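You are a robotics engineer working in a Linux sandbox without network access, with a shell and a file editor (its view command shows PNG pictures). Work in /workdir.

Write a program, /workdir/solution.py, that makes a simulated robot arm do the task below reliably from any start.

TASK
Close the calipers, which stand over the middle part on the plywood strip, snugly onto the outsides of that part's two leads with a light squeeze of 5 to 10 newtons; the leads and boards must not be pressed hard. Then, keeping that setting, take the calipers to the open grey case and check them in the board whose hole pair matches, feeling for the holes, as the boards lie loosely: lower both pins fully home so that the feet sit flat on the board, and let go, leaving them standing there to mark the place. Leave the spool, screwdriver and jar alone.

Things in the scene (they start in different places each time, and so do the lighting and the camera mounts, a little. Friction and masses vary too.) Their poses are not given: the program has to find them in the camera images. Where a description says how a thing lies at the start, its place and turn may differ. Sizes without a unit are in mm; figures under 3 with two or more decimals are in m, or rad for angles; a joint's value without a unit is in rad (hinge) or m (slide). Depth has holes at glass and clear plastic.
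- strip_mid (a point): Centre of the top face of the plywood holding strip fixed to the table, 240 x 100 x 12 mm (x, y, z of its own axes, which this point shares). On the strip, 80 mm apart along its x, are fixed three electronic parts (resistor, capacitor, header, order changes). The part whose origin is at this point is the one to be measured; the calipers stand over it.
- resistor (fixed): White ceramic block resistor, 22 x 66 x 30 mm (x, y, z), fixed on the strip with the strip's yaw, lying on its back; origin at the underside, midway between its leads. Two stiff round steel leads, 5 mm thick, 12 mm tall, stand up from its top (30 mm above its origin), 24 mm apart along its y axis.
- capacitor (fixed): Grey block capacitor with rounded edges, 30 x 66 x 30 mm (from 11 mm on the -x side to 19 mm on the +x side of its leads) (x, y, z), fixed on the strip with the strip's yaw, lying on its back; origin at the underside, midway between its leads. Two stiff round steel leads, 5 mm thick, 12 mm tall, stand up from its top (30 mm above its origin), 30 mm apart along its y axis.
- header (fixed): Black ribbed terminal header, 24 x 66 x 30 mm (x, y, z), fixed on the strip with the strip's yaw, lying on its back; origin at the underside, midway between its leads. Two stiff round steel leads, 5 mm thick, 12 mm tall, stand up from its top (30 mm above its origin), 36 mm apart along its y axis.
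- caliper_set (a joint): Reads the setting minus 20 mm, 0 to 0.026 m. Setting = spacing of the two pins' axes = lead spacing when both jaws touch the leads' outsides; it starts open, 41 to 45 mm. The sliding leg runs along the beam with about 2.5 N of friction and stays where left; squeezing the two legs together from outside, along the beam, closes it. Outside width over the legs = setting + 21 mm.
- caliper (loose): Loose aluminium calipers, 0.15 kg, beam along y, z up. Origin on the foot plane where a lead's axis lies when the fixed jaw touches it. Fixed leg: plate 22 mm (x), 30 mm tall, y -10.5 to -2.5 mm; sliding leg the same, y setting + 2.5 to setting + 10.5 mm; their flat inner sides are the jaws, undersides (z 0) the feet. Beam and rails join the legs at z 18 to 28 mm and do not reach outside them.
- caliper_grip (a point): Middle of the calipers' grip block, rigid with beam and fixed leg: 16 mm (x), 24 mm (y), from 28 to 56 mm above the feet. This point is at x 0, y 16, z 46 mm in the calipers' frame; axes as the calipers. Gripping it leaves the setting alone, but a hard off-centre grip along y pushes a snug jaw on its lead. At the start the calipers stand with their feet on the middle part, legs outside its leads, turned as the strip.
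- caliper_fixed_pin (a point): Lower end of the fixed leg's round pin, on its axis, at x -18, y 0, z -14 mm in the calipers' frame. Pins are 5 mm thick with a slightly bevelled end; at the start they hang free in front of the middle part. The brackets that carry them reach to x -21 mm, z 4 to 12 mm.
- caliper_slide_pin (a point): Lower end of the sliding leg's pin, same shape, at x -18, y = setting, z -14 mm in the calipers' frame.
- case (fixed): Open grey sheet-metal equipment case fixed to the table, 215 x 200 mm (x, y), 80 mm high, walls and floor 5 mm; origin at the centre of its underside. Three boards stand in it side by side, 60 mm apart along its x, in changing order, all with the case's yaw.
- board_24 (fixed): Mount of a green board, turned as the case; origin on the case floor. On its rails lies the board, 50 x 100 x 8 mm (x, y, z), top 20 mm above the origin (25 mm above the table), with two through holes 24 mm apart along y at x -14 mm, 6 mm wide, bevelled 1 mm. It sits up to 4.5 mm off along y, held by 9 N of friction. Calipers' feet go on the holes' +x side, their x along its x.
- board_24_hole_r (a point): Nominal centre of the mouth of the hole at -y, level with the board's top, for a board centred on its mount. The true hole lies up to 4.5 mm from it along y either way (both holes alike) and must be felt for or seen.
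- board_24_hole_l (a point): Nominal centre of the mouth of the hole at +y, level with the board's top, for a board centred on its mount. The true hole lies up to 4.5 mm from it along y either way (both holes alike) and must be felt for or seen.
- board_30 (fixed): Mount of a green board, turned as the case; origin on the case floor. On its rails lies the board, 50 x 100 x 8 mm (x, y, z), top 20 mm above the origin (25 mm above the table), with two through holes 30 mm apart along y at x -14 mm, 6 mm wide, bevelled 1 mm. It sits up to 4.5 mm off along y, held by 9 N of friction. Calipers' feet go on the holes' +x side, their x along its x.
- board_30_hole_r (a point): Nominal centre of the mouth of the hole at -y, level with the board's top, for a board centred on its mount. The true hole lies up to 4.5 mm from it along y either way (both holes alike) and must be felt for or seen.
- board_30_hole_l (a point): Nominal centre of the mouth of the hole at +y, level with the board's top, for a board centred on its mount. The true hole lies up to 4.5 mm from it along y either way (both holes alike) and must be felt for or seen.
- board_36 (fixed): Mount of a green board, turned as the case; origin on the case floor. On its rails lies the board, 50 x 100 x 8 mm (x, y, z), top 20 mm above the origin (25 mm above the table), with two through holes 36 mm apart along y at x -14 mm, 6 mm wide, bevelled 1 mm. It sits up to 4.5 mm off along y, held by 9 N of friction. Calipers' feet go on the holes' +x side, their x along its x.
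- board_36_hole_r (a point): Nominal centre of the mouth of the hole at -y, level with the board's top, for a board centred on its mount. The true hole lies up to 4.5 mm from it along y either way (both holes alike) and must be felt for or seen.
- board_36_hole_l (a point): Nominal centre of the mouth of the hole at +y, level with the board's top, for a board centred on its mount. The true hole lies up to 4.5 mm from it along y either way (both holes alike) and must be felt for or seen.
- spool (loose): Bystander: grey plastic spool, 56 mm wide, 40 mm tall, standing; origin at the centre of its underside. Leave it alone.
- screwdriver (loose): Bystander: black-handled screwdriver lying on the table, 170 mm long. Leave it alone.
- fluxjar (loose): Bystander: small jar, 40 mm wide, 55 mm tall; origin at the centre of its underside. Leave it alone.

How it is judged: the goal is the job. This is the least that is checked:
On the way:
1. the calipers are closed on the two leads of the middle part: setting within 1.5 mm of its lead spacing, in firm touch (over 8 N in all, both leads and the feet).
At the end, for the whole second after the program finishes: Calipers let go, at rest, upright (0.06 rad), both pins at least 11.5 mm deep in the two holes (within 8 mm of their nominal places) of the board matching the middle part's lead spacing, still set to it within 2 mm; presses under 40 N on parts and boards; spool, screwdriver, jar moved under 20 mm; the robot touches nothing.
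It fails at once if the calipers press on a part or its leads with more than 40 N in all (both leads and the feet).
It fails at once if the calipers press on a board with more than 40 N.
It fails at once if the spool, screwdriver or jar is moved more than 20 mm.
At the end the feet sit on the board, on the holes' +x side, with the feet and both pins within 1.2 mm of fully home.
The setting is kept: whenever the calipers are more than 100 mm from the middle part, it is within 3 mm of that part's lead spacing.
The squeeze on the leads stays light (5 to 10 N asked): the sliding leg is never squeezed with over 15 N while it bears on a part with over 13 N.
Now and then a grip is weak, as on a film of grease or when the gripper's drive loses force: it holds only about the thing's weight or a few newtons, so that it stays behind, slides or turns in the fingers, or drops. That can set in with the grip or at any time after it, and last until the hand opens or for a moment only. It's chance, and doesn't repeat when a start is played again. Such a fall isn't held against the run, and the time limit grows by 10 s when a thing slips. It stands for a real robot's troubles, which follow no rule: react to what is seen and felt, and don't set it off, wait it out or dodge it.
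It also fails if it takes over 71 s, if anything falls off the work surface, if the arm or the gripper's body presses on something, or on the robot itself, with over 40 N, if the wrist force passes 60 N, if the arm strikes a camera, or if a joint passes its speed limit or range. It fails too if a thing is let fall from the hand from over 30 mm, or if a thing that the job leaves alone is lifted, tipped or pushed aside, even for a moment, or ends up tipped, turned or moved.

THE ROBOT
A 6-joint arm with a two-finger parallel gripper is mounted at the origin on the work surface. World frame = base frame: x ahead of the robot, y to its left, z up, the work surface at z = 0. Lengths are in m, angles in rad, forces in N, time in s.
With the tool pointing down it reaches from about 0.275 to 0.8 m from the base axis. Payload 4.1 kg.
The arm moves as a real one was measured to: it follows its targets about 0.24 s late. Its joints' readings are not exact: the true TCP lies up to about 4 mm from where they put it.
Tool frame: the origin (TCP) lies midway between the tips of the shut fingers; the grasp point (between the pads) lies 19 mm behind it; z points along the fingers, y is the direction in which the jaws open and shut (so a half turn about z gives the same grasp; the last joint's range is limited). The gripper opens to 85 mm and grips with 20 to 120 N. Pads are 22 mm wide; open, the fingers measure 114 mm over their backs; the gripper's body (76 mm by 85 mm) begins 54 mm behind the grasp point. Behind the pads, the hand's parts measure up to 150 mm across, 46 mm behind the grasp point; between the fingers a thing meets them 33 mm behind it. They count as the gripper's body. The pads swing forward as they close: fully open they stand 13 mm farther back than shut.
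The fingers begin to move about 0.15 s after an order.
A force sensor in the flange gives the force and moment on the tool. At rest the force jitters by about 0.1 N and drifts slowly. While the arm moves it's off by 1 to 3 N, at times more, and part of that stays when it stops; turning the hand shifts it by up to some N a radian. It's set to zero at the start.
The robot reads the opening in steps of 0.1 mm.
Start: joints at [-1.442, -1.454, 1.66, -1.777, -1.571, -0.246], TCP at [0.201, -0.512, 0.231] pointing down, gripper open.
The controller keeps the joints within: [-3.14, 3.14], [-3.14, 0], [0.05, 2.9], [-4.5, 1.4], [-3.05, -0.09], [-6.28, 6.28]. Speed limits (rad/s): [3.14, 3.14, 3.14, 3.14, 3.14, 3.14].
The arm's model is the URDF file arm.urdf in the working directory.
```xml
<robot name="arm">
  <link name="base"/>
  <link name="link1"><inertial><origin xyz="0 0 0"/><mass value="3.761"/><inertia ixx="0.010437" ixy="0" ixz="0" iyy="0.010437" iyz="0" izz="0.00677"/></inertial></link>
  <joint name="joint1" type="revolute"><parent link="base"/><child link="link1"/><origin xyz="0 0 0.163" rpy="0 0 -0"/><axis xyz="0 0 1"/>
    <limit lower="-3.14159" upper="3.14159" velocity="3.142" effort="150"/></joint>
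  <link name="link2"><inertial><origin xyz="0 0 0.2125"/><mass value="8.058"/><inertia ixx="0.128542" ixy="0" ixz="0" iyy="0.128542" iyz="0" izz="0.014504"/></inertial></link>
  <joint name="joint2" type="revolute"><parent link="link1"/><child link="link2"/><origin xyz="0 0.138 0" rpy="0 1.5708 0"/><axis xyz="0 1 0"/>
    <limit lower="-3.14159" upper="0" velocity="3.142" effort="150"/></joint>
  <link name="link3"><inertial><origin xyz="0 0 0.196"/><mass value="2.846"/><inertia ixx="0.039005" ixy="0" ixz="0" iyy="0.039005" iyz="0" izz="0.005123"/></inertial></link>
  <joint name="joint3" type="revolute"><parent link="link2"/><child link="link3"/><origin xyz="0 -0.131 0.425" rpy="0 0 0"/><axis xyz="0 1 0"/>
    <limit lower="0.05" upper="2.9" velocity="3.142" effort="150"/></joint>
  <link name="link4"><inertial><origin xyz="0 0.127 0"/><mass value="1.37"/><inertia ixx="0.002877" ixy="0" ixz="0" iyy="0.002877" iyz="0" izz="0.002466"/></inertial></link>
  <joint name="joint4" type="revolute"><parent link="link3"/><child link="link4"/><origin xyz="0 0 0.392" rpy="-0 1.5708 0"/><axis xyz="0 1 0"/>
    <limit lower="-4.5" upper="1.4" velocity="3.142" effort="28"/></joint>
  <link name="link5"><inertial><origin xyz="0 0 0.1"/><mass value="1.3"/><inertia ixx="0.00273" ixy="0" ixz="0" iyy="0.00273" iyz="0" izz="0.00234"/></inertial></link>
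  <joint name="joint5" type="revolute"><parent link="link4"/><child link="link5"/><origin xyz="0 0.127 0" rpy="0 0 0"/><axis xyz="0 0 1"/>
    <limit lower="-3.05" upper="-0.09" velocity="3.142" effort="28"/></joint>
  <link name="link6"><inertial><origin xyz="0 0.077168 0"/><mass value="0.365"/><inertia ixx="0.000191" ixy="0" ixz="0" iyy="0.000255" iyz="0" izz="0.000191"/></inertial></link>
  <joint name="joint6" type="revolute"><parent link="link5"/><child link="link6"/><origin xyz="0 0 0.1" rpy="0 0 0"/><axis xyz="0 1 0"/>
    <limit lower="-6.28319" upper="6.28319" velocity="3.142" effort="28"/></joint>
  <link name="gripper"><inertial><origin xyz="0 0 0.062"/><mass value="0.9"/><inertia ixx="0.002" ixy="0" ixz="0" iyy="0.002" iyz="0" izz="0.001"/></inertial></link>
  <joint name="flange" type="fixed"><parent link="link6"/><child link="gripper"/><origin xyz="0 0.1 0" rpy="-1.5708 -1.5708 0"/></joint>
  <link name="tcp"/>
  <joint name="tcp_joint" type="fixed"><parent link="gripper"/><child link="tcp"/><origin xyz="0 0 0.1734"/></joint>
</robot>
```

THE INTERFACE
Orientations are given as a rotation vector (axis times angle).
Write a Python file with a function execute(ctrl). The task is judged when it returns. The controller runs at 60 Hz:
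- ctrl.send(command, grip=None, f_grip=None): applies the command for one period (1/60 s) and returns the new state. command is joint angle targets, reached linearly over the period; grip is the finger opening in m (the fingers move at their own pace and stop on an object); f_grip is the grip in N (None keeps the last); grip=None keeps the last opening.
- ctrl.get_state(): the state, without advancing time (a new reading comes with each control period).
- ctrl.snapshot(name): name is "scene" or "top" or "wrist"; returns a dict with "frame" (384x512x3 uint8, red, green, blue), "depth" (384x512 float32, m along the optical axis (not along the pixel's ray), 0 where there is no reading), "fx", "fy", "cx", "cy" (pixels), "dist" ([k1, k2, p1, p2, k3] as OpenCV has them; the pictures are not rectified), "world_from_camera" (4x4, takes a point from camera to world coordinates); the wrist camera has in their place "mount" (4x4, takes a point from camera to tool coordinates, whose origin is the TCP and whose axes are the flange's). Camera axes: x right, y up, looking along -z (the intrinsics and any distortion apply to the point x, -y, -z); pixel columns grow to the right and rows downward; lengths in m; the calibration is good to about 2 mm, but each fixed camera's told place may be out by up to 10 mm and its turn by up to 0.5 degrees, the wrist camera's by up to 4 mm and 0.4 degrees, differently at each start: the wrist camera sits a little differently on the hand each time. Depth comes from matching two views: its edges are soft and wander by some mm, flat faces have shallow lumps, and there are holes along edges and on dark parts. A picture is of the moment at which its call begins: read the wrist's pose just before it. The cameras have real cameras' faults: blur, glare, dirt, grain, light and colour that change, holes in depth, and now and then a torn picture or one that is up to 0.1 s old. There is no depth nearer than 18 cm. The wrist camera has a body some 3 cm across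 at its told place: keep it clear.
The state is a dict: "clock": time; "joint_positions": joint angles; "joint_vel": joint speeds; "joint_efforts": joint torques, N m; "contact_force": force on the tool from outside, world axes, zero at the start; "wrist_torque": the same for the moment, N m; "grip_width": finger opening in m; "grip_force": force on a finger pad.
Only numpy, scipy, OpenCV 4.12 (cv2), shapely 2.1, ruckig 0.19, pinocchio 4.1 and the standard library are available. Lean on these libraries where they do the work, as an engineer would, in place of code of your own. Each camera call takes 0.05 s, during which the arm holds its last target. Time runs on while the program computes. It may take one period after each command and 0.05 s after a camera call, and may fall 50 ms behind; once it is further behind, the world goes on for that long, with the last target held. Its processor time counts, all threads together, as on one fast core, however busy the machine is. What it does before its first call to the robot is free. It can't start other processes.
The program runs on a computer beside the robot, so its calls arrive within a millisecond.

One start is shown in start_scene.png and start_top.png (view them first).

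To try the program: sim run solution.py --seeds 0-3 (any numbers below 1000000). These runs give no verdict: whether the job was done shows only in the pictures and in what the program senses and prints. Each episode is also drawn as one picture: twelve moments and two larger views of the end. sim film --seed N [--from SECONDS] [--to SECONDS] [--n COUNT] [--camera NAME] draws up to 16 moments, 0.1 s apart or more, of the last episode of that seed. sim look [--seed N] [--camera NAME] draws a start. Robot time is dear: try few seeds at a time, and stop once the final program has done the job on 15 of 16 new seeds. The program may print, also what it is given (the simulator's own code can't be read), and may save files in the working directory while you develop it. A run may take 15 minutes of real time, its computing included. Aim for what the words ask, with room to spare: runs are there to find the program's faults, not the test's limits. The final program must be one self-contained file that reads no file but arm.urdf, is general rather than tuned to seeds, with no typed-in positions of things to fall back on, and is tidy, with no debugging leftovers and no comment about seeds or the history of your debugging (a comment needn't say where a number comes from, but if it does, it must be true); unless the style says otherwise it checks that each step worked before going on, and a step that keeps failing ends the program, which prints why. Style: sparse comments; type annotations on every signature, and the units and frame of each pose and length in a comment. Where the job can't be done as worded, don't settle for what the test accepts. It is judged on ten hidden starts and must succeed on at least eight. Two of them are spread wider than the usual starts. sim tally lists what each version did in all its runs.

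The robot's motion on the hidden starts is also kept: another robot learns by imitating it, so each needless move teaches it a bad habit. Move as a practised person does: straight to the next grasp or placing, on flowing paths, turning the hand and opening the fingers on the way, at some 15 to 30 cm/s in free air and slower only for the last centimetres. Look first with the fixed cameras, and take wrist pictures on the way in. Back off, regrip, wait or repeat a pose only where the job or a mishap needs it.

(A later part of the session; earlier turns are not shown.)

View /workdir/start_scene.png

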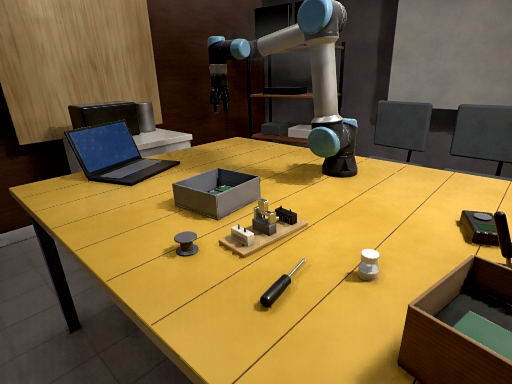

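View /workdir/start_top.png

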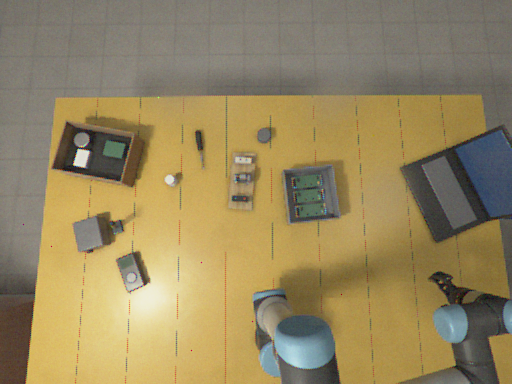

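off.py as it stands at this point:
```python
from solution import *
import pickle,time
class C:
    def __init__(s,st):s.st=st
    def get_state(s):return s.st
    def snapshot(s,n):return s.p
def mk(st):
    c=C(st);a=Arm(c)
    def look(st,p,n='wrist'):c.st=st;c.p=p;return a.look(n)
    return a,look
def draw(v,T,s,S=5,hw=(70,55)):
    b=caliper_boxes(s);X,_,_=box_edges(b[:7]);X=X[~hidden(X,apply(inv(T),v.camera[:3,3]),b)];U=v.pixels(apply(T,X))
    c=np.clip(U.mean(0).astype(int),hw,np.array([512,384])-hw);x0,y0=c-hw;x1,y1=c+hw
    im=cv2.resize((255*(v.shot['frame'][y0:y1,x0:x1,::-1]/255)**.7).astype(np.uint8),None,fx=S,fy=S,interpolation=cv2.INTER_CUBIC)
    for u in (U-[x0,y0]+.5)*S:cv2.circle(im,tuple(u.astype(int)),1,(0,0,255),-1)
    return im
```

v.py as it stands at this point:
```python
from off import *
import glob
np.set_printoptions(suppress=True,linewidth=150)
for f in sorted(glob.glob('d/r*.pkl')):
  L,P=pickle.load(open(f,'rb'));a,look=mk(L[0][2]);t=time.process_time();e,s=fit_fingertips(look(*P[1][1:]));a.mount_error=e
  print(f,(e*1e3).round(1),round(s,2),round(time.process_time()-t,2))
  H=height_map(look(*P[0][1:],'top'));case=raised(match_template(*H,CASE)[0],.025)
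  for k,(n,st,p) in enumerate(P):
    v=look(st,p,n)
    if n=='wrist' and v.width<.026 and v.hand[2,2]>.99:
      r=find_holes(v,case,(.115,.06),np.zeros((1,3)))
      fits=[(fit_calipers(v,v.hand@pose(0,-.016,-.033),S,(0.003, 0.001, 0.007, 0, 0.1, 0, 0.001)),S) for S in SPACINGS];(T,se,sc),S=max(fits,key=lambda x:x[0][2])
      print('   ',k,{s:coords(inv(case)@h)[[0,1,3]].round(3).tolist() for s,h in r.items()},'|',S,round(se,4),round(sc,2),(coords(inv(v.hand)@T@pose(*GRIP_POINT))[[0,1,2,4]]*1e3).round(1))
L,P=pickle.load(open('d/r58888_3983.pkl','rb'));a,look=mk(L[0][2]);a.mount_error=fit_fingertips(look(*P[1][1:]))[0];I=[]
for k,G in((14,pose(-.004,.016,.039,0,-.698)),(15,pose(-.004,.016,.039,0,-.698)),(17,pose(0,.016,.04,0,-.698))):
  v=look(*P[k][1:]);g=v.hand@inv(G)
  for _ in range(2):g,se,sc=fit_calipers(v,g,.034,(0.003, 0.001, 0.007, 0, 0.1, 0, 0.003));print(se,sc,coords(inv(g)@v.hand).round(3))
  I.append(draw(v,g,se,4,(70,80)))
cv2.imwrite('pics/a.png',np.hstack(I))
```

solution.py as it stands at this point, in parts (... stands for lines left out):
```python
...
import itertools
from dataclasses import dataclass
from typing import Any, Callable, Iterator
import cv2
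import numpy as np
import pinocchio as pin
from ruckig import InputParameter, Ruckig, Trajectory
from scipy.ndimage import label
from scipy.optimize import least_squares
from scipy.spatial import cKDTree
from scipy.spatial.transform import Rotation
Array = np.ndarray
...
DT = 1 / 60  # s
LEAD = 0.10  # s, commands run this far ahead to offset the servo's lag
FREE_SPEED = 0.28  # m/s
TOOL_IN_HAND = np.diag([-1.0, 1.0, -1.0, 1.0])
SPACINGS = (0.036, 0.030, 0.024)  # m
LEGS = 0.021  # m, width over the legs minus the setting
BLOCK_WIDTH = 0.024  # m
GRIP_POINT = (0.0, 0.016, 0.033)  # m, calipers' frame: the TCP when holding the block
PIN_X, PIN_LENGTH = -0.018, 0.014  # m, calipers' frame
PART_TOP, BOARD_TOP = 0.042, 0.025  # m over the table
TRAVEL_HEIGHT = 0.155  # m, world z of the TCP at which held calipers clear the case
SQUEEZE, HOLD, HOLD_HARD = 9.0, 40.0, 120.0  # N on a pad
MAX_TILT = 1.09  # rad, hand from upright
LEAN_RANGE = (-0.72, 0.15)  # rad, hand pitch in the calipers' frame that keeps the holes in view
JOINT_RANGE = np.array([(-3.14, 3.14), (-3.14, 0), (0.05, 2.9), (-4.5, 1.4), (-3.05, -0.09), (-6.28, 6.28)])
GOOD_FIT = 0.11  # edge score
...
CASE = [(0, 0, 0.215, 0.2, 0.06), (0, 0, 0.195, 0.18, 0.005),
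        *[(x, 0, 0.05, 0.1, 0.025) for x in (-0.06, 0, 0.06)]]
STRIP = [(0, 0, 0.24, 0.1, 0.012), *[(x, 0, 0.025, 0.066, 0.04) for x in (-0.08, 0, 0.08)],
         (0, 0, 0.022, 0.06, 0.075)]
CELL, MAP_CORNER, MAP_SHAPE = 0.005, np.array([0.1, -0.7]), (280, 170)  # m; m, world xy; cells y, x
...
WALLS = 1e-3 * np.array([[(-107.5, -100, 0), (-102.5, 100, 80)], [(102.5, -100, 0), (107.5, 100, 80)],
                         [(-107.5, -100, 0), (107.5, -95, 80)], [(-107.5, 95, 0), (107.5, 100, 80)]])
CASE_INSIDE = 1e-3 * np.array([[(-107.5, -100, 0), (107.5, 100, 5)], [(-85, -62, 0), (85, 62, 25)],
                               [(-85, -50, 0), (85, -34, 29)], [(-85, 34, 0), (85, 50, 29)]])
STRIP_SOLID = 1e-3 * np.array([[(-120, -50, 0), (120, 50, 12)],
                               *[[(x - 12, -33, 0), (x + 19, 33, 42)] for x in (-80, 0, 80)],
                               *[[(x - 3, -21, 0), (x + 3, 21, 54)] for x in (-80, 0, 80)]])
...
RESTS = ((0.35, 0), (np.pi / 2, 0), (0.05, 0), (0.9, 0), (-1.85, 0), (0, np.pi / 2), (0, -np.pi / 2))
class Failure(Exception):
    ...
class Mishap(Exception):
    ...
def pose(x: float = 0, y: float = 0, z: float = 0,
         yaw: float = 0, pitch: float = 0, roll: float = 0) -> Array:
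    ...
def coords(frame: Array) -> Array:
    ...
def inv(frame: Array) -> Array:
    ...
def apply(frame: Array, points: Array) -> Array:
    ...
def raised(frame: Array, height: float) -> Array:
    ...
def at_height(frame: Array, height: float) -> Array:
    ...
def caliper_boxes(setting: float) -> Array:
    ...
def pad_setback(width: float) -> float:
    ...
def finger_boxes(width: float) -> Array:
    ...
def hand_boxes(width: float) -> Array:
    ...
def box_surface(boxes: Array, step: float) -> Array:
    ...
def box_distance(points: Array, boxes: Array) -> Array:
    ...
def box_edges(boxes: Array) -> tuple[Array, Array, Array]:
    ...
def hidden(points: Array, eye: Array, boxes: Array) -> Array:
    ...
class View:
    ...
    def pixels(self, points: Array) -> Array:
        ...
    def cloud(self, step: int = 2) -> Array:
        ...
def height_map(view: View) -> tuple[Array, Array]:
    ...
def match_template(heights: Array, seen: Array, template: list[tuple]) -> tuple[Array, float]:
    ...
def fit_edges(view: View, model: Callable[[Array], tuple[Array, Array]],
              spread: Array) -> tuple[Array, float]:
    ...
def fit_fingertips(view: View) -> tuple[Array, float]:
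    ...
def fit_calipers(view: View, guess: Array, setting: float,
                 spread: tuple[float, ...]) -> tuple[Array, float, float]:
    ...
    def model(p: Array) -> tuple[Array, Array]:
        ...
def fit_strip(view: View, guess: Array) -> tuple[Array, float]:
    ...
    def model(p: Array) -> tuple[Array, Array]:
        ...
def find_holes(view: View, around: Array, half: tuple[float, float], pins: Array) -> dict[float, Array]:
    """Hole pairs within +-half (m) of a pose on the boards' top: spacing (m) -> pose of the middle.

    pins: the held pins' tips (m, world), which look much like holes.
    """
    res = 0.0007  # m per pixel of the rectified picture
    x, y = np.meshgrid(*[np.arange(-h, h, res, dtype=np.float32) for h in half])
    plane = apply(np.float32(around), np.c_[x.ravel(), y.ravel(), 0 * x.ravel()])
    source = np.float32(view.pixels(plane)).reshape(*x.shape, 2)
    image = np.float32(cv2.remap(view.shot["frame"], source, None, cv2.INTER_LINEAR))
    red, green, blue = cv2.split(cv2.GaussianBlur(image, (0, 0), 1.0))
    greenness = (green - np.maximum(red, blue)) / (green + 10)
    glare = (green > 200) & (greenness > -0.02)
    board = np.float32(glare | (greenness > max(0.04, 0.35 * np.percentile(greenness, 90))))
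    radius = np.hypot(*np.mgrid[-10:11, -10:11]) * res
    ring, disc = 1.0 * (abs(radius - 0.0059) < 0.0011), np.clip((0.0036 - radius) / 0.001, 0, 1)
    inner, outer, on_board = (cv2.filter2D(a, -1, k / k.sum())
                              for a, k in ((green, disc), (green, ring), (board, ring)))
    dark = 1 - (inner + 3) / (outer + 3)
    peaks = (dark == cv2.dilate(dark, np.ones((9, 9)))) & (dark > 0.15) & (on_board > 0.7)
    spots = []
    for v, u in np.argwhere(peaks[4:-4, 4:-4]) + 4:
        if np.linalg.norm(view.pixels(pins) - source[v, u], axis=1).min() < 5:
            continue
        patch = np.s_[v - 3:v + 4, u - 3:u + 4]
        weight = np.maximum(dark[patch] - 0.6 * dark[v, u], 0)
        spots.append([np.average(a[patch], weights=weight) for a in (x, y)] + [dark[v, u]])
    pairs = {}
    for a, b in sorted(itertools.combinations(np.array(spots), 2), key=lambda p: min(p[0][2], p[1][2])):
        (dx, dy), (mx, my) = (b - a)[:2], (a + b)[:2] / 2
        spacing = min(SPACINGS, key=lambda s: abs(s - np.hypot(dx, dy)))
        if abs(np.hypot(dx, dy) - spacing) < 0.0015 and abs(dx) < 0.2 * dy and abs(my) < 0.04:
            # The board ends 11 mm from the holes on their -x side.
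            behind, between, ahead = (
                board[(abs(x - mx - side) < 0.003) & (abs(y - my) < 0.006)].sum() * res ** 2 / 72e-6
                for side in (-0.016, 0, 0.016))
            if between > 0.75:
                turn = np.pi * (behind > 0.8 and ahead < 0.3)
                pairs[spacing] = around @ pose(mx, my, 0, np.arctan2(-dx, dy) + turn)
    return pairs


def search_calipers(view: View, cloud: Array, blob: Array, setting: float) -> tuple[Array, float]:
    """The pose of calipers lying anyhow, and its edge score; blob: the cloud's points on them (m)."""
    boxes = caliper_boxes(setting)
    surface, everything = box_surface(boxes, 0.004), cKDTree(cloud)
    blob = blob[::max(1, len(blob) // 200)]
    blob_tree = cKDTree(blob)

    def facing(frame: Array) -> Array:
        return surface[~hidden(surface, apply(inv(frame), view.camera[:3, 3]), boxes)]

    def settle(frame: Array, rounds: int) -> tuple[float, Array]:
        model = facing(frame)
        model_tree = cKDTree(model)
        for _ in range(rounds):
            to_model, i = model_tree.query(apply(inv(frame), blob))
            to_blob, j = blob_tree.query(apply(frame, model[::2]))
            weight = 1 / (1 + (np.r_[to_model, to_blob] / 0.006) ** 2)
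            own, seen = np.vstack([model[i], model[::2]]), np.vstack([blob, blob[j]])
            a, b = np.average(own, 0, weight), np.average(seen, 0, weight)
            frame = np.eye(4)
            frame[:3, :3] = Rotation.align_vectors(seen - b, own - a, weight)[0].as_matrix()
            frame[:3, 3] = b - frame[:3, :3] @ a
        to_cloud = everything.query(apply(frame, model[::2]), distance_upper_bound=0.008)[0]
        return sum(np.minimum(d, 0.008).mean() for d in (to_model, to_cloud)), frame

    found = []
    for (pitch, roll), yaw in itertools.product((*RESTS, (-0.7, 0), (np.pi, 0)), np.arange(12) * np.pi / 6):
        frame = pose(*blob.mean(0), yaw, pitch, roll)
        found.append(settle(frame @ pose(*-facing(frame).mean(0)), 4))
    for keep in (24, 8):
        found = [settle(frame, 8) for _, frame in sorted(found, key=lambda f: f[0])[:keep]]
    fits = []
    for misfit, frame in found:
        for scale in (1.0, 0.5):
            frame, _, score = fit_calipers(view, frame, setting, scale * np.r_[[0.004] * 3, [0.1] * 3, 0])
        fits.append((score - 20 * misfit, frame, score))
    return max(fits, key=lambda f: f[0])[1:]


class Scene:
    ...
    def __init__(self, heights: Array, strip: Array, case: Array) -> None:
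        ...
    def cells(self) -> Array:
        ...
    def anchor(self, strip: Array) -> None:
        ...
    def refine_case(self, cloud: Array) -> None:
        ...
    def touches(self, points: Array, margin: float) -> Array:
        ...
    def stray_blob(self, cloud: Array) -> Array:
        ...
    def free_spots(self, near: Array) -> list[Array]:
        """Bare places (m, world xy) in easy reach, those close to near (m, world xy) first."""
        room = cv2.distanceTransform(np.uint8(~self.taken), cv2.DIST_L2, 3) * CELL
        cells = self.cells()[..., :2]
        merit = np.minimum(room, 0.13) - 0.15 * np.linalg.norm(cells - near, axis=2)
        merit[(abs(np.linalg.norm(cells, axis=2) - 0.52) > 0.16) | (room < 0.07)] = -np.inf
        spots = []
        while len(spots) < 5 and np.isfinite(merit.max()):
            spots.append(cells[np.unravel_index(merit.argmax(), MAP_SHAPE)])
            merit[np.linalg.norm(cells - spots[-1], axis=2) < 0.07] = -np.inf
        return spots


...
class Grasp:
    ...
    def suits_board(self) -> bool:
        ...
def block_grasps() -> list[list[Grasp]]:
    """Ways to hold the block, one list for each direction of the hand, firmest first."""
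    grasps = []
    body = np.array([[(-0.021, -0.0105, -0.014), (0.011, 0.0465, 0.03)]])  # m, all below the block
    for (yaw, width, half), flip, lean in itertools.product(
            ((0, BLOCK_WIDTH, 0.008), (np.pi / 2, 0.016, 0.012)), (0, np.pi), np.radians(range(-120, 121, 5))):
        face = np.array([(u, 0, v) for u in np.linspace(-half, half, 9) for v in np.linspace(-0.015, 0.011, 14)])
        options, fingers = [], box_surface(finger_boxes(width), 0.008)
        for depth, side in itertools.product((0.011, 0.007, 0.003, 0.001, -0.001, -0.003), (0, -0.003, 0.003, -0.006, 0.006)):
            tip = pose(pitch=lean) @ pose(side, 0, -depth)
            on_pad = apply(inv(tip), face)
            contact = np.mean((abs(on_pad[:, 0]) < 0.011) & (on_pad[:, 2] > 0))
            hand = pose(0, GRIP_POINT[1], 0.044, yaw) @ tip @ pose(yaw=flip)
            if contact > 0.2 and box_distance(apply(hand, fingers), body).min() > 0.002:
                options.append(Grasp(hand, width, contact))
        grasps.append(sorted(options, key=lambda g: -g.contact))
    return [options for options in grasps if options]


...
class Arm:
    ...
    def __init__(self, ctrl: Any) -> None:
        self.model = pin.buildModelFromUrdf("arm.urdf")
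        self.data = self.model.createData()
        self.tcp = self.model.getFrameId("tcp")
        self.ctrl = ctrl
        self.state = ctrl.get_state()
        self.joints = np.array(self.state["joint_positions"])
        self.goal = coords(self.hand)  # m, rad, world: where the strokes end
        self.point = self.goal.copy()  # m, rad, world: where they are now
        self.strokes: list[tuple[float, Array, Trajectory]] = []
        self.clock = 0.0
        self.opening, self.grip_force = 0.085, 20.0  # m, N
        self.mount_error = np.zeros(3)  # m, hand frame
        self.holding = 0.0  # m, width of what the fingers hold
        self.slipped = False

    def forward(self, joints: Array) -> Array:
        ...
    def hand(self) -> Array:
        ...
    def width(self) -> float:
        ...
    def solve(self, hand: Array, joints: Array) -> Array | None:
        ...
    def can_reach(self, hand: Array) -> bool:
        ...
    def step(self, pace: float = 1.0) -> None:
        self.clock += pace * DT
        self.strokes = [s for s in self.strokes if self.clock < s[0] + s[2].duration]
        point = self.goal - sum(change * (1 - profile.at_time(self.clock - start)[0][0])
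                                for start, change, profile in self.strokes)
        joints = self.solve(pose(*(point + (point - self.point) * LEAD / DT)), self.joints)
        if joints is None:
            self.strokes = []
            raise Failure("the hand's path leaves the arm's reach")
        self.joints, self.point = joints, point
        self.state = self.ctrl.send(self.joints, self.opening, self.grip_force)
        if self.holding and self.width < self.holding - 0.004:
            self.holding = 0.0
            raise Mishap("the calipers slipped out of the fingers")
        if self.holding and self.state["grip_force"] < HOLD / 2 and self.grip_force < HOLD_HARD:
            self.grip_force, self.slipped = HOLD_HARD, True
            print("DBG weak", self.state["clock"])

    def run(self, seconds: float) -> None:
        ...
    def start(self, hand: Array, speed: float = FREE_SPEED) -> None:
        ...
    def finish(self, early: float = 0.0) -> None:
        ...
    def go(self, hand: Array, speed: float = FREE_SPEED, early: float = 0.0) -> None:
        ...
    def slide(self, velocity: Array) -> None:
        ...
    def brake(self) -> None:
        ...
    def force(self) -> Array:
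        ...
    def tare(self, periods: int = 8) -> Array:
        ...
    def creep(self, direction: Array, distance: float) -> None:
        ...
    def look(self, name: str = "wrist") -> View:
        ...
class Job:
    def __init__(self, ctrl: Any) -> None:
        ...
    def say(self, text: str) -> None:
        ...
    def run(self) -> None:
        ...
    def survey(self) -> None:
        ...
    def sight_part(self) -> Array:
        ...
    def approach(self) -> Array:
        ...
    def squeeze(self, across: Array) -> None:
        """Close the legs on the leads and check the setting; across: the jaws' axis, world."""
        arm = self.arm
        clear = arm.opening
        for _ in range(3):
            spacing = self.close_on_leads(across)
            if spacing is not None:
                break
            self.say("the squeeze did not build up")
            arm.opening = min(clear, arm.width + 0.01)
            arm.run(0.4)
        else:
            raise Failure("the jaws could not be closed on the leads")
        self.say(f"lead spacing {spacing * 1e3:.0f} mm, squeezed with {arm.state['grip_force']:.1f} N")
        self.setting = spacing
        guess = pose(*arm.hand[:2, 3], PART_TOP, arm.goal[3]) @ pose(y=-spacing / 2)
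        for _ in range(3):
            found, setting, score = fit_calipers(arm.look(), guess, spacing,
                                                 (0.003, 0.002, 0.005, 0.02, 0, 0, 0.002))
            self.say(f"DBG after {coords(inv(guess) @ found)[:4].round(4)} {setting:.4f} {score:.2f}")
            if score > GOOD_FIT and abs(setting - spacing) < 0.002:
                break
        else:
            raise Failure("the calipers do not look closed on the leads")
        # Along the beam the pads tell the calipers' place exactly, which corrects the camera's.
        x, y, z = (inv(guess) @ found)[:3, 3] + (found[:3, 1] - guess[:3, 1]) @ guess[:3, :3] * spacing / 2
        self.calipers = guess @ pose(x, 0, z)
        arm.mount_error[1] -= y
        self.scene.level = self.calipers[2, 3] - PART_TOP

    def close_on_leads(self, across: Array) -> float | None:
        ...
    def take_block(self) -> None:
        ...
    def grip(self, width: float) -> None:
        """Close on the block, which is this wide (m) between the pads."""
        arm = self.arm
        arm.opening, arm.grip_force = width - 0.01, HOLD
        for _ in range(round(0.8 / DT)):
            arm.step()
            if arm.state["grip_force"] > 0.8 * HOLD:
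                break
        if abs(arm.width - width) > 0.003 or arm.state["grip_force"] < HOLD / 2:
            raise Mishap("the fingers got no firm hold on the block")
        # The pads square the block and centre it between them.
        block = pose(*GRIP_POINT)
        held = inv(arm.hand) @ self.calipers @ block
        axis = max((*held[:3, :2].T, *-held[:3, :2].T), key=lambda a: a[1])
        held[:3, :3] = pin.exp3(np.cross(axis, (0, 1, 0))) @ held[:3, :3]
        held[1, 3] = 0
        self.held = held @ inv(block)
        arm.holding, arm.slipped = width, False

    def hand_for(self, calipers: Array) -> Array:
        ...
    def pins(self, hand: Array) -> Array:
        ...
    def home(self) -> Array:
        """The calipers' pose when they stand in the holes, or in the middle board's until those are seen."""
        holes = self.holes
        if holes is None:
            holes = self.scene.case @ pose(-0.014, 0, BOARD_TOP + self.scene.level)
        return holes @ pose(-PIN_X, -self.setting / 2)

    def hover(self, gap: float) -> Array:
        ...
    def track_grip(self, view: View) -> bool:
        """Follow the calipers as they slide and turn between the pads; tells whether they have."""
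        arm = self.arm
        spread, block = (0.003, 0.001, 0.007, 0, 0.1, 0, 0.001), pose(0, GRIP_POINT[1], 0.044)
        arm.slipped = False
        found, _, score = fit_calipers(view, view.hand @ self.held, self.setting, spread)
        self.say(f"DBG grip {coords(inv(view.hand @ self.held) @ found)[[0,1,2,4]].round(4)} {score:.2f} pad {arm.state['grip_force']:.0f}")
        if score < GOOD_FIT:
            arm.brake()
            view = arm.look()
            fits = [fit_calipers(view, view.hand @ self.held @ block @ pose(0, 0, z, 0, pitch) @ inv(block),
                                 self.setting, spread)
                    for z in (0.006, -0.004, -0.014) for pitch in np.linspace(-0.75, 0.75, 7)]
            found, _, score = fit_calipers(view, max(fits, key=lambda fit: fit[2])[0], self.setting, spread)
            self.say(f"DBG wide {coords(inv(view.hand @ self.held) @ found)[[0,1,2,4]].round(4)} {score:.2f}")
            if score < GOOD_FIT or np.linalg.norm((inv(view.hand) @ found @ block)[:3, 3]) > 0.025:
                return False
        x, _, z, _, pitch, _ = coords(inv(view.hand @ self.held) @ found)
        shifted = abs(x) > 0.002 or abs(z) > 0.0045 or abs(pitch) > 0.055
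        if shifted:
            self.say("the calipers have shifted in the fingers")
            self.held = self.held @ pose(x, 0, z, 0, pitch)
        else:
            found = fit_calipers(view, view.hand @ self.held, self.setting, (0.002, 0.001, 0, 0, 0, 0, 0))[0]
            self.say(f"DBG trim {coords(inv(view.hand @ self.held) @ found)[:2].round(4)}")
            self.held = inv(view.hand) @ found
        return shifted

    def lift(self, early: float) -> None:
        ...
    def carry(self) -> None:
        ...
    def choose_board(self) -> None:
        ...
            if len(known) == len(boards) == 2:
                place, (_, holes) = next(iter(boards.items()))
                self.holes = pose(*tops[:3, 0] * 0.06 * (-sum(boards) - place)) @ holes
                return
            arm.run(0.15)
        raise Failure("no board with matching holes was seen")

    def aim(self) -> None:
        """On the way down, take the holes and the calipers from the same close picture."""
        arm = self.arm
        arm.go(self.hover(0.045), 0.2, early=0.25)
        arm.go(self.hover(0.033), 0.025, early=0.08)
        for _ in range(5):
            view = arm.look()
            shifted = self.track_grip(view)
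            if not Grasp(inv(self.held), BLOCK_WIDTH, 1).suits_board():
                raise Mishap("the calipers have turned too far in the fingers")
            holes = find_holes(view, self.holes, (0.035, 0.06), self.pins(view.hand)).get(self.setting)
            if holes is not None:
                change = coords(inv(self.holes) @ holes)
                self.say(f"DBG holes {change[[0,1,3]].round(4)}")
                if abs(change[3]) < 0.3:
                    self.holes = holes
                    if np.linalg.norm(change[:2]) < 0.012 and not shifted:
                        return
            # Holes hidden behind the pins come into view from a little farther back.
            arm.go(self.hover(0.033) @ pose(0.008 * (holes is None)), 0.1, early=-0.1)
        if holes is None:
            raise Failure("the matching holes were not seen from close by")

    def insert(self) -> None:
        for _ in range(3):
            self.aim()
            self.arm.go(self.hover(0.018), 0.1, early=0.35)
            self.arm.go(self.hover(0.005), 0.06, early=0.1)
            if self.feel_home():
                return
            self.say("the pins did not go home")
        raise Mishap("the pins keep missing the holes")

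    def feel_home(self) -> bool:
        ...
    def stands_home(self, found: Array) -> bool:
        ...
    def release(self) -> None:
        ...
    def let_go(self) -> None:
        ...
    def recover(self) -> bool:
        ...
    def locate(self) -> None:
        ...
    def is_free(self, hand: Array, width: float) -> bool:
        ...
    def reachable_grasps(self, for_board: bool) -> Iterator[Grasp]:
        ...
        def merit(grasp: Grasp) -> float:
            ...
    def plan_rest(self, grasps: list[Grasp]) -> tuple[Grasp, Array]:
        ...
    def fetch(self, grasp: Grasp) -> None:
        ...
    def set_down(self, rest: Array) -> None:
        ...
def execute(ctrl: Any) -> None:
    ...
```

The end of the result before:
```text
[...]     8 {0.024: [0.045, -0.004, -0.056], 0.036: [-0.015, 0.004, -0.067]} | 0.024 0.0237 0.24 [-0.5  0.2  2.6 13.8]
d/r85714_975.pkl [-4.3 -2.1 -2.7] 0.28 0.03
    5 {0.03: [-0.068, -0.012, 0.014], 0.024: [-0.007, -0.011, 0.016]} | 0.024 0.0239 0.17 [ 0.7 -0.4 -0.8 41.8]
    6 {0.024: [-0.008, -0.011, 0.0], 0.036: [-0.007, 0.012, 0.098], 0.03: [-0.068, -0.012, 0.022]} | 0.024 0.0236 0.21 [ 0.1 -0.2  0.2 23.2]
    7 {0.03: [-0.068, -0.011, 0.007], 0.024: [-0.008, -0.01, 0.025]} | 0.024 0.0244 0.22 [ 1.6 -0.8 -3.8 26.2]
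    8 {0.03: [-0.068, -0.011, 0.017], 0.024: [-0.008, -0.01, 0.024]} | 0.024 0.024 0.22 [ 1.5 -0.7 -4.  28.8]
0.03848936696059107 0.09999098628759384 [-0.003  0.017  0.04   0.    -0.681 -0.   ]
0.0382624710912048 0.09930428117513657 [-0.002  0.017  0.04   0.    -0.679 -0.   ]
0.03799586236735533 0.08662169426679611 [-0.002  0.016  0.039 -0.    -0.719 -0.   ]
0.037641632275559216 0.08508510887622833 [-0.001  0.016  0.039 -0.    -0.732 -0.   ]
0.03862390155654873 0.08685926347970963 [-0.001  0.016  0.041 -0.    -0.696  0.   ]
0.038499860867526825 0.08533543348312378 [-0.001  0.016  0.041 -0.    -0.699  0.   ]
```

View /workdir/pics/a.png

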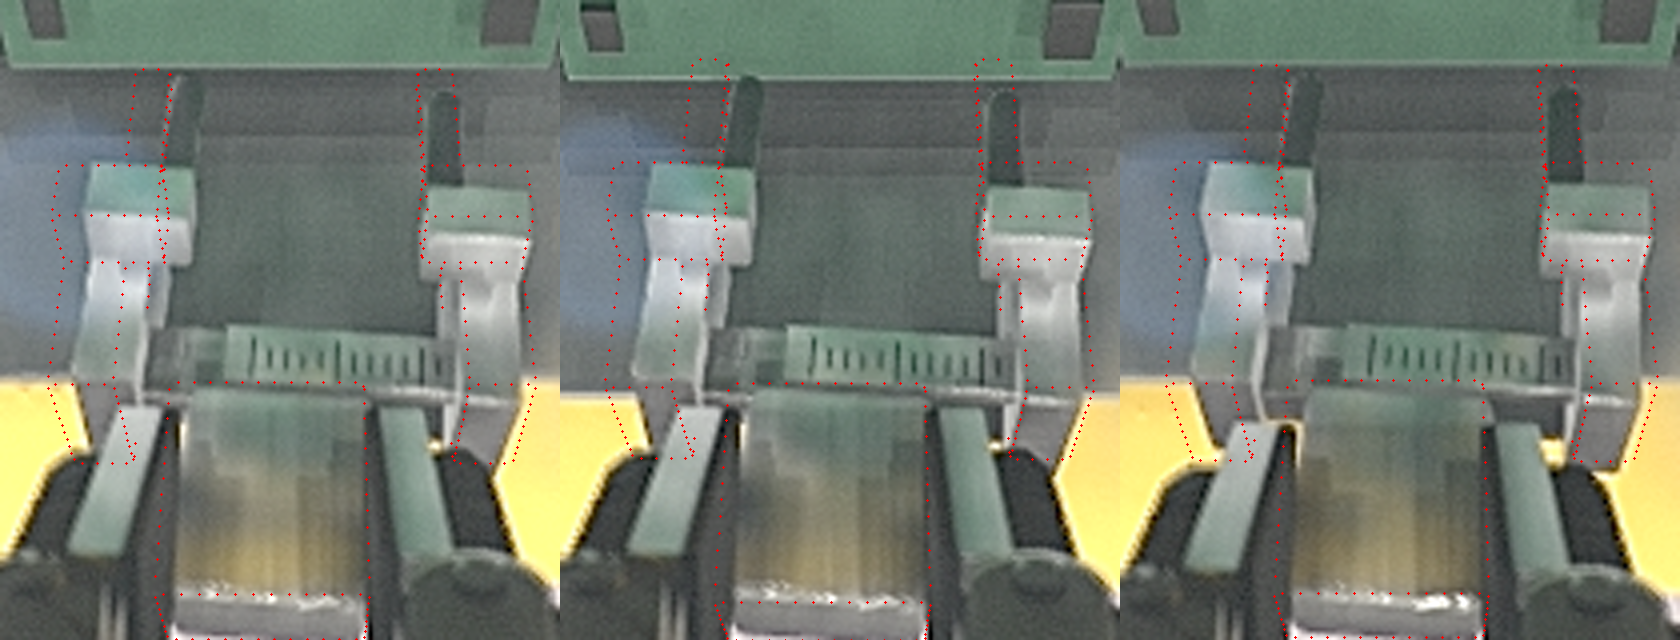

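```bash
cd /workdir; cat > ed.py <<'E'
s=open('solution.py').read()
def rep(a,b):
    global s
    assert s.count(a)==1,(s.count(a),a)
    s=s.replace(a,b)
def between(a,b,new):
    global s
    i=s.index(a);j=s.index(b,i);s=s[:i]+new+s[j:]
def save():open('solution.py','w').write(s)
E
python3 - <<'E'
from ed import *
between("    spots = []\n    for v, u in np.argwhere","\n\ndef search_calipers",'''    spots = []  # x, y (m, in the given pose's frame), darkness
    for v, u in np.argwhere(peaks[4:-4, 4:-4]) + 4:
        if np.linalg.norm(view.pixels(pins) - source[v, u], axis=1).min() > 5:
            patch = np.s_[v - 3:v + 4, u - 3:u + 4]
            weight = np.maximum(dark[patch] - 0.6 * dark[v, u], 0)
            spots.append([np.average(a[patch], weights=weight) for a in (x, y)] + [dark[v, u]])
    candidates = []
    for a, b in itertools.combinations(np.array(spots), 2):
        (dx, dy), (mx, my) = (b - a)[:2], (a + b)[:2] / 2
        spacing = min(SPACINGS, key=lambda s: abs(s - np.hypot(dx, dy)))
        misfit = abs(np.hypot(dx, dy) - spacing)
        if misfit < 0.0015 and abs(dx) < 0.2 * dy and abs(my) < 0.035:
            # The board ends 11 mm from the holes on their -x side.
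            behind, between, ahead = (
                board[(abs(x - mx - side) < 0.003) & (abs(y - my) < 0.006)].sum() * res ** 2 / 72e-6
                for side in (-0.016, 0, 0.016))
            if between > 0.75:
                yaw = np.arctan2(-dx, dy) + np.pi * (behind > 0.8 and ahead < 0.3)
                merit = min(a[2], b[2]) - 100 * misfit - 5 * abs(my) - abs(dx / dy)
                candidates.append((merit, spacing, mx, around @ pose(mx, my, 0, yaw)))
    pairs, rows = {}, []
    for merit, spacing, row, frame in sorted(candidates, key=lambda c: -c[0]):
        DBG(merit, spacing, row)
        if merit > 0.05 and spacing not in pairs and all(abs(row - other) > 0.045 for other in rows):
            pairs[spacing] = frame
            rows.append(row)
    return pairs
''')
rep("spread, block = (0.003, 0.001, 0.007, 0, 0.1, 0, 0.001), pose","spread, block = (0.003, 0.0015, 0.007, 0.04, 0.1, 0.04, 0.001), pose")
between("        x, _, z, _, pitch, _ = coords(inv(view.hand @ self.held)","    def lift(",'''        change = coords(inv(view.hand @ self.held @ block) @ found @ block)
        shifted = bool((abs(change) > (0.003, 0.003, 0.005, 0.07, 0.07, 0.05)).any())
        if shifted:
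            self.say("the calipers have shifted in the fingers")
        else:
            # Height and tilt show only weakly from above, so keep those and trim the rest.
            found = fit_calipers(view, view.hand @ self.held, self.setting, (0.002, 0.001, 0, 0.02, 0, 0, 0))[0]
            self.say(f"DBG trim {coords(inv(view.hand @ self.held) @ found)[[0,1,3]].round(4)}")
        self.held = inv(view.hand) @ found
        return shifted

''')
import ed;ed.s=ed.s.replace("[[0,1,2,4]].round(4)",".round(4)")
rep("        arm.slipped = False\n","")
rep("        self.slipped = False\n","")
rep("self.grip_force, self.slipped = HOLD_HARD, True","self.grip_force = HOLD_HARD")
rep("arm.holding, arm.slipped = width, False","arm.holding = width")
rep('''    def aim(self) -> None:
        """On the way down, take the holes and the calipers from the same close picture."""''','''    def aim(self) -> bool:
        """On the way down, take the holes and the calipers from one close picture; False if no holes."""''')
rep("not shifted:\n                        return\n","not shifted:\n                        break\n")
rep('''        if holes is None:
            raise Failure("the matching holes were not seen from close by")
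''','''        return holes is not None
''')
rep('''            self.aim()
''','''            if not self.aim():
                self.say("the matching holes are not on this board")
                self.holes = None
                self.carry()
                continue
''')
save()
E
sed -i 's/^from off import \*/from off import *\nimport solution;solution.DBG=lambda *a:print("        ",np.round(a,3))/; s/(0.003, 0.001, 0.007, 0, 0.1, 0, 0.001)/(0.003, 0.0015, 0.007, .04, 0.1, .04, 0.001)/; s/(0.003, 0.001, 0.007, 0, 0.1, 0, 0.003)/(0.003, 0.0015, 0.007, .04, 0.1, .04, 0.001)/; s/\[\[0,1,2,4\]\]//; s/g,.034/g,.036/' v.py; OMP_NUM_THREADS=1 python3 v.py | sed 's/{.*}//'
```

View /workdir/pics/a.png

```text
d/r26166_895.pkl [-1.  -0.8 -4.8] 0.3 0.04
         [0.44  0.03  0.047]
         [ 0.395  0.036 -0.014]
         [ 0.379  0.024 -0.074]
    4  | 0.036 0.0362 0.19 [ 0.8 -0.3 -1.7  0.7  5.4  0.5]
         [ 0.665  0.024 -0.074]
         [ 0.611  0.036 -0.014]
    5  | 0.036 0.0358 0.21 [ 0.3 -0.1 -0.6  5.1 -7.6  4.1]
d/r44819_869.pkl [-5.6 -2.2 -1. ] 0.33 0.04
         [ 0.408  0.024 -0.067]
         [0.359 0.03  0.054]
         [ 0.347  0.036 -0.007]
         [-0.081  0.024 -0.067]
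         [-0.115  0.03   0.052]
    4  | 0.036 0.0358 0.19 [ -0.3   0.4   1.3 -17.3  -4.8  -1.3]
         [ 0.72   0.024 -0.067]
         [ 0.471  0.036 -0.007]
         [ 0.072  0.03  -0.07 ]
         [ 0.024  0.036 -0.07 ]
         [-0.053  0.024 -0.069]
         [-0.109  0.024  0.042]
         [-0.301  0.024  0.018]
    5  | 0.036 0.0356 0.21 [  0.1   0.2   0.5 -14.3  -3.9   4.9]
d/r47830_628.pkl [-2.6 -3.1 -4. ] 0.3 0.04
d/r48741_942.pkl [-3.4  0.9 -2.5] 0.32 0.05
         [0.412 0.036 0.03 ]
         [ 0.363  0.03  -0.031]
         [ 0.315  0.024 -0.091]
         [ 0.085  0.036 -0.029]
    5  | 0.036 0.036 0.19 [  0.7   0.2  -1.1 -21.6  11.5  -7.8]
         [ 0.693  0.03  -0.026]
         [0.597 0.036 0.034]
         [0.308 0.036 0.035]
         [-0.025  0.036  0.063]
    6  | 0.036 0.0357 0.22 [  0.3   0.3  -0.5 -19.1  -3.3   3.8]
         [ 0.697  0.03  -0.026]
         [0.627 0.036 0.034]
         [0.395 0.036 0.035]
         [0.071 0.036 0.054]
         [0.032 0.036 0.066]
         [0.032 0.036 0.069]
         [-0.032  0.036  0.066]
    7  | 0.036 0.036 0.23 [  0.5   0.1  -1.1 -20.5   0.6   1.4]
d/r49990_940.pkl [-0.1 -0.5 -5.1] 0.31 0.04
         [0.307 0.036 0.052]
         [ 0.286  0.03  -0.009]
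         [ 0.258  0.024 -0.069]
    5  | 0.036 0.0356 0.18 [  0.4   0.5   2.2 -15.2  40.5 -12.5]
         [ 0.679  0.03  -0.008]
         [0.611 0.036 0.052]
    6  | 0.036 0.0358 0.2 [ -0.4   0.3   1.  -11.2 -12.8  -0.6]
d/r58315_885.pkl [-4.5 -0.5 -4.3] 0.3 0.03
         [ 0.51   0.024 -0.007]
         [ 0.495  0.036 -0.068]
    5  | 0.036 0.0361 0.16 [-0.1 -0.1 -0.9 23.7 -0.8 -5.7]
         [ 0.687  0.036 -0.067]
    6  | 0.036 0.0361 0.21 [ 0.3 -0.1 -2.  31.3  4.3 -3.8]
d/r58888_3983.pkl [-4.8 -1.7 -5.1] 0.31 0.05
         [ 0.379  0.024 -0.018]
         [0.305 0.036 0.042]
         [ 0.262  0.03  -0.078]
    5  | 0.036 0.0353 0.21 [  3.    0.4  -6.1 -30.6 -18.4   2.4]
         [ 0.663  0.024 -0.018]
         [0.532 0.036 0.042]
         [0.168 0.036 0.087]
    6  | 0.036 0.0351 0.21 [  2.8   0.5  -3.9 -20.1  -1.6   4.5]
         [ 0.654  0.024 -0.018]
         [0.531 0.036 0.042]
    7  | 0.036 0.036 0.2 [  4.3   0.2  -9.2 -27.6  -4.6  -5.7]
         [ 0.636  0.024 -0.019]
    8  | 0.036 0.0357 0.2 [  3.4   0.3  -7.9 -30.    7.9  -1.5]
         [ 0.634  0.024 -0.019]
         [0.186 0.03  0.052]
    9  | 0.036 0.036 0.19 [  3.8   0.2  -8.6 -22.5  11.6   2. ]
d/r79861_641.pkl [-4.7  1.3 -0.6] 0.34 0.03
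d/r81853_976.pkl [-2.   2.5 -4.5] 0.29 0.04
         [ 0.232  0.036 -0.006]
    5  | 0.024 0.0239 0.2 [-0.5  0.1  0.9  8.4 -6.7 -8.8]
         [ 0.54   0.03  -0.075]
    6  | 0.024 0.024 0.22 [ -0.8   0.1   1.4  11.7 -13.3  -2.4]
         [ 0.675  0.03  -0.075]
         [ 0.669  0.036 -0.015]
    7  | 0.024 0.024 0.21 [-0.1 -0.1 -0.6 11.3 -3.5 -6. ]
         [ 0.678  0.036 -0.015]
         [0.633 0.024 0.045]
    8  | 0.024 0.0234 0.24 [-0.4  0.4  2.5 -2.1 17.7 -4.6]
d/r85714_975.pkl [-4.3 -2.1 -2.7] 0.28 0.05
         [ 0.399  0.024 -0.007]
         [ 0.369  0.03  -0.068]
    5  | 0.024 0.0248 0.19 [ 0.9 -0.6 -3.7 21.1 14.7 -9.5]
         [ 0.506  0.03  -0.068]
         [ 0.453  0.024 -0.008]
         [ 0.287  0.036 -0.007]
    6  | 0.024 0.0236 0.22 [ 0.1  0.1 -0.1  9.5 24.4 -9.5]
         [ 0.598  0.024 -0.008]
         [ 0.559  0.03  -0.068]
         [0.358 0.03  0.003]
         [0.307 0.03  0.005]
    7  | 0.024 0.0239 0.23 [ 1.4 -0.5 -3.9 16.5 34.2 -0.6]
         [ 0.638  0.024 -0.008]
         [ 0.579  0.03  -0.068]
         [0.382 0.03  0.004]
         [0.244 0.03  0.005]
    8  | 0.024 0.0242 0.22 [ 1.  -0.7 -3.1 20.4 25.2  1.6]
0.03539199284849076 0.24633146822452545 [-0.005  0.015  0.041  0.071 -0.661 -0.053]
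0.03564848779967364 0.24821588397026062 [-0.006  0.015  0.041  0.069 -0.665 -0.055]
0.03561357799714664 0.24948430061340332 [-0.006  0.015  0.041  0.079 -0.669 -0.06 ]
0.03567747738108185 0.25350791215896606 [-0.006  0.015  0.041  0.075 -0.662 -0.059]
0.03527175389356817 0.24559162557125092 [-0.004  0.015  0.042  0.062 -0.712 -0.079]
0.035608825959149555 0.25201356410980225 [-0.005  0.015  0.043  0.064 -0.714 -0.086]
```

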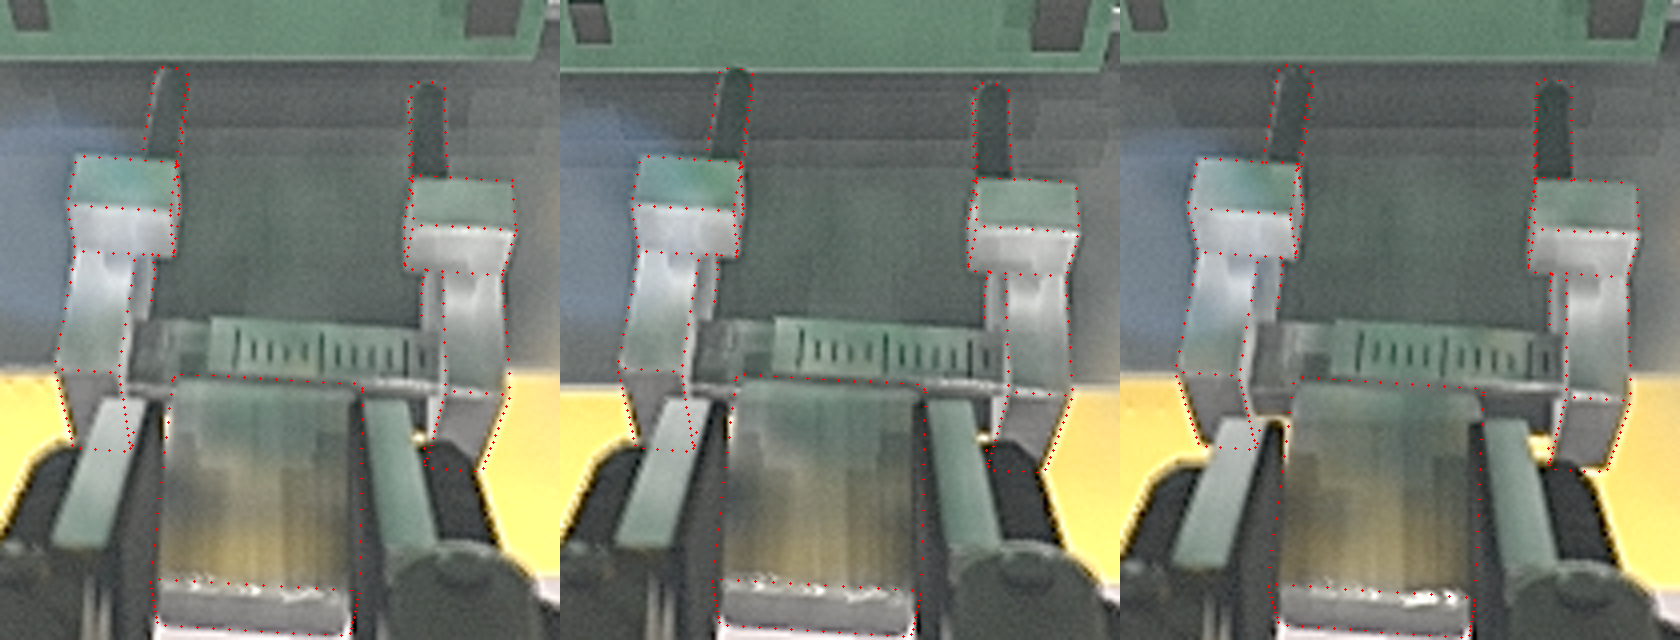

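```bash
cd /workdir; python3 - <<'E'
from ed import *
rep("        DBG(merit, spacing, row)\n","")
rep("merit > 0.05","merit > 0.15")
between("        # The pads square the block","        arm.holding = width",'''        self.held = inv(arm.hand) @ self.calipers
        self.held[1, 3] -= (self.held @ pose(*BLOCK_CENTRE))[1, 3]  # the pads centre the block
''')
between("        # Along the beam the pads","        self.scene.level",'''        # Along the beam the pads tell the calipers' place exactly, which corrects the camera's.
        error = (inv(guess) @ found @ pose(y=spacing / 2))[1, 3] - spacing / 2
        self.calipers = found @ pose(y=-error)
        arm.mount_error[1] -= error
''')
rep("PIN_X, PIN_LENGTH =","BLOCK_CENTRE = (0.0, 0.016, 0.044)  # m, calipers' frame\nPIN_X, PIN_LENGTH =")
rep("pose(0, GRIP_POINT[1], 0.044, yaw)","pose(*BLOCK_CENTRE, yaw)")
rep("pose(0, GRIP_POINT[1], 0.044)","pose(*BLOCK_CENTRE)")
save()
E
cat > drop.txt <<'E'

import os
_send=_Rec.send
def _s(s,q,g=None,f=None):
    if not hasattr(s,'t0'):s.t0=None;s.delay=None
    if s.log:
        st=s.log[-1][2]
        if s.t0 is None and st['grip_force']>30:
            s.t0=st['clock']
            for k,d in enumerate(DELAYS):
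                try:os.close(os.open(f'd/lock{TAG}_{k}',os.O_CREAT|os.O_EXCL));s.delay=d;break
                except FileExistsError:pass
            print('HARNESS',s.delay)
        if s.t0 is not None and 0<st['clock']-s.t0-s.delay[0]<s.delay[1]:g=s.delay[2]
    return _send(s,q,g,f)
_Rec.send=_s
E
(cat solution.py harness.txt drop.txt; echo "TAG='a';DELAYS=[(1.2,.3,.027),(1.9,.3,.027),(2.9,.3,.027),(3.8,.3,.027)]") > t.py; sim run t.py --seeds 20-23 | grep -v -E "misfit|fingers \[|close|peaks"
```

```text
seed 20: ran (19.21 s, 1.54 s of it while the program computed)
  printed:
      4.1 s  DBG rise -0.0048 set 0.0438 0.19 strip [-0.0002  0.0028] 0.28 br 43
      8.2 s  lead spacing 24 mm, squeezed with 8.8 N
      8.2 s  DBG after [-0.0011 -0.0003 -0.0013 -0.0048] 0.0241 0.19
    HARNESS (3.8, 0.3, 0.027)
     12.0 s  DBG pair 0.036 -1.14 [-0.003  0.011]
     12.0 s  DBG pair 0.024 -0.11 [-0.003  0.005]
     12.0 s  DBG pair 0.03 0.90 [-0.001  0.01 ]
     13.1 s  DBG grip [-0.0003 -0.      0.001  -0.0055 -0.008  -0.0013] 0.25 pad 40
     13.1 s  DBG trim [-0.0001 -0.0001 -0.0051]
     13.1 s  DBG holes [-0.001  0.001  0.001]
    DBG weak 13.2083
     13.5 s  the calipers slipped out of the fingers
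     15.4 s  DBG blob 571
     16.4 s  DBG blob 631
     16.4 s  DBG found [ 0.606 -0.303  0.033 -0.666  1.49  -0.266] 0.21
     16.4 s  stopped: there is no way to take the calipers up from where they lie
    d/r60329_955.pkl
seed 21: ran (17.87 s, 1.5 s of it while the program computed)
  printed:
      4.4 s  DBG rise 0.0010 set 0.0442 0.19 strip [-0.0006  0.0009] 0.28 br 43
      8.0 s  lead spacing 30 mm, squeezed with 8.9 N
      8.0 s  DBG after [-0.0003  0.0002  0.0001  0.0033] 0.0299 0.18
    HARNESS (2.9, 0.3, 0.027)
     11.8 s  DBG pair 0.03 0.00 [0.001 0.021]
     11.8 s  DBG pair 0.036 1.01 [0.003 0.018]
     11.8 s  DBG pair 0.024 -1.01 [0.002 0.018]
    DBG weak 12.0583
     12.4 s  the calipers slipped out of the fingers
     14.1 s  DBG blob 552
     15.2 s  DBG blob 614
     15.2 s  DBG found [ 0.536 -0.333  0.035  2.932  1.476 -1.612] 0.19
     15.2 s  stopped: there is no way to take the calipers up from where they lie
    d/r77744_880.pkl
seed 22: ran (15.29 s, 1.46 s of it while the program computed)
  printed:
      3.6 s  DBG rise 0.0013 set 0.0415 0.17 strip [0.0003 0.0259] 0.24 br 52
      7.5 s  lead spacing 24 mm, squeezed with 8.9 N
      7.5 s  DBG after [-0.0006  0.      0.0013  0.0041] 0.0238 0.18
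    HARNESS (1.9, 0.3, 0.027)
     10.2 s  DBG pair 0.03 0.01 [-0.001  0.027]
     10.2 s  DBG pair 0.024 1.01 [0.007 0.028]
     10.2 s  DBG pair 0.036 -0.99 [0.005 0.028]
    DBG weak 10.625
     11.0 s  the calipers slipped out of the fingers
     12.6 s  DBG blob 631
     12.6 s  DBG found [ 0.542 -0.163  0.035 -0.485  1.562 -1.085] 0.20
     12.6 s  stopped: there is no way to take the calipers up from where they lie
    d/r79409_731.pkl
seed 23: ran (15.55 s, 0.9 s of it while the program computed)
  printed:
      4.1 s  DBG rise 0.0025 set 0.0441 0.19 strip [-0.0007  0.0229] 0.25 br 51
      6.9 s  lead spacing 36 mm, squeezed with 8.9 N
      6.9 s  DBG after [-0.0016  0.0003  0.0017 -0.009 ] 0.0357 0.19
    HARNESS (1.2, 0.3, 0.027)
    DBG weak 9.3583
      9.7 s  the calipers slipped out of the fingers
     11.0 s  DBG blob 734
     12.3 s  DBG blob 629
     12.3 s  DBG found [ 0.609  0.033  0.012 -1.077  1.546 -0.733] 0.23
     12.3 s  DBG fetch [ 0.652  0.035  0.012 -0.364  0.854 -0.025] rel [-0.     0.016  0.04   0.    -0.698 -0.   ] 0.48
     14.2 s  stopped: the hand's path leaves the arm's reach
    d/r17524_780.pkl
seed 20 drawn, picture: /workdir/pics/film_19_20.png
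seed 21 drawn, picture: /workdir/pics/film_19_21.png
seed 22 drawn, picture: /workdir/pics/film_19_22.png
seed 23 drawn, picture: /workdir/pics/film_19_23.png
4 run
```

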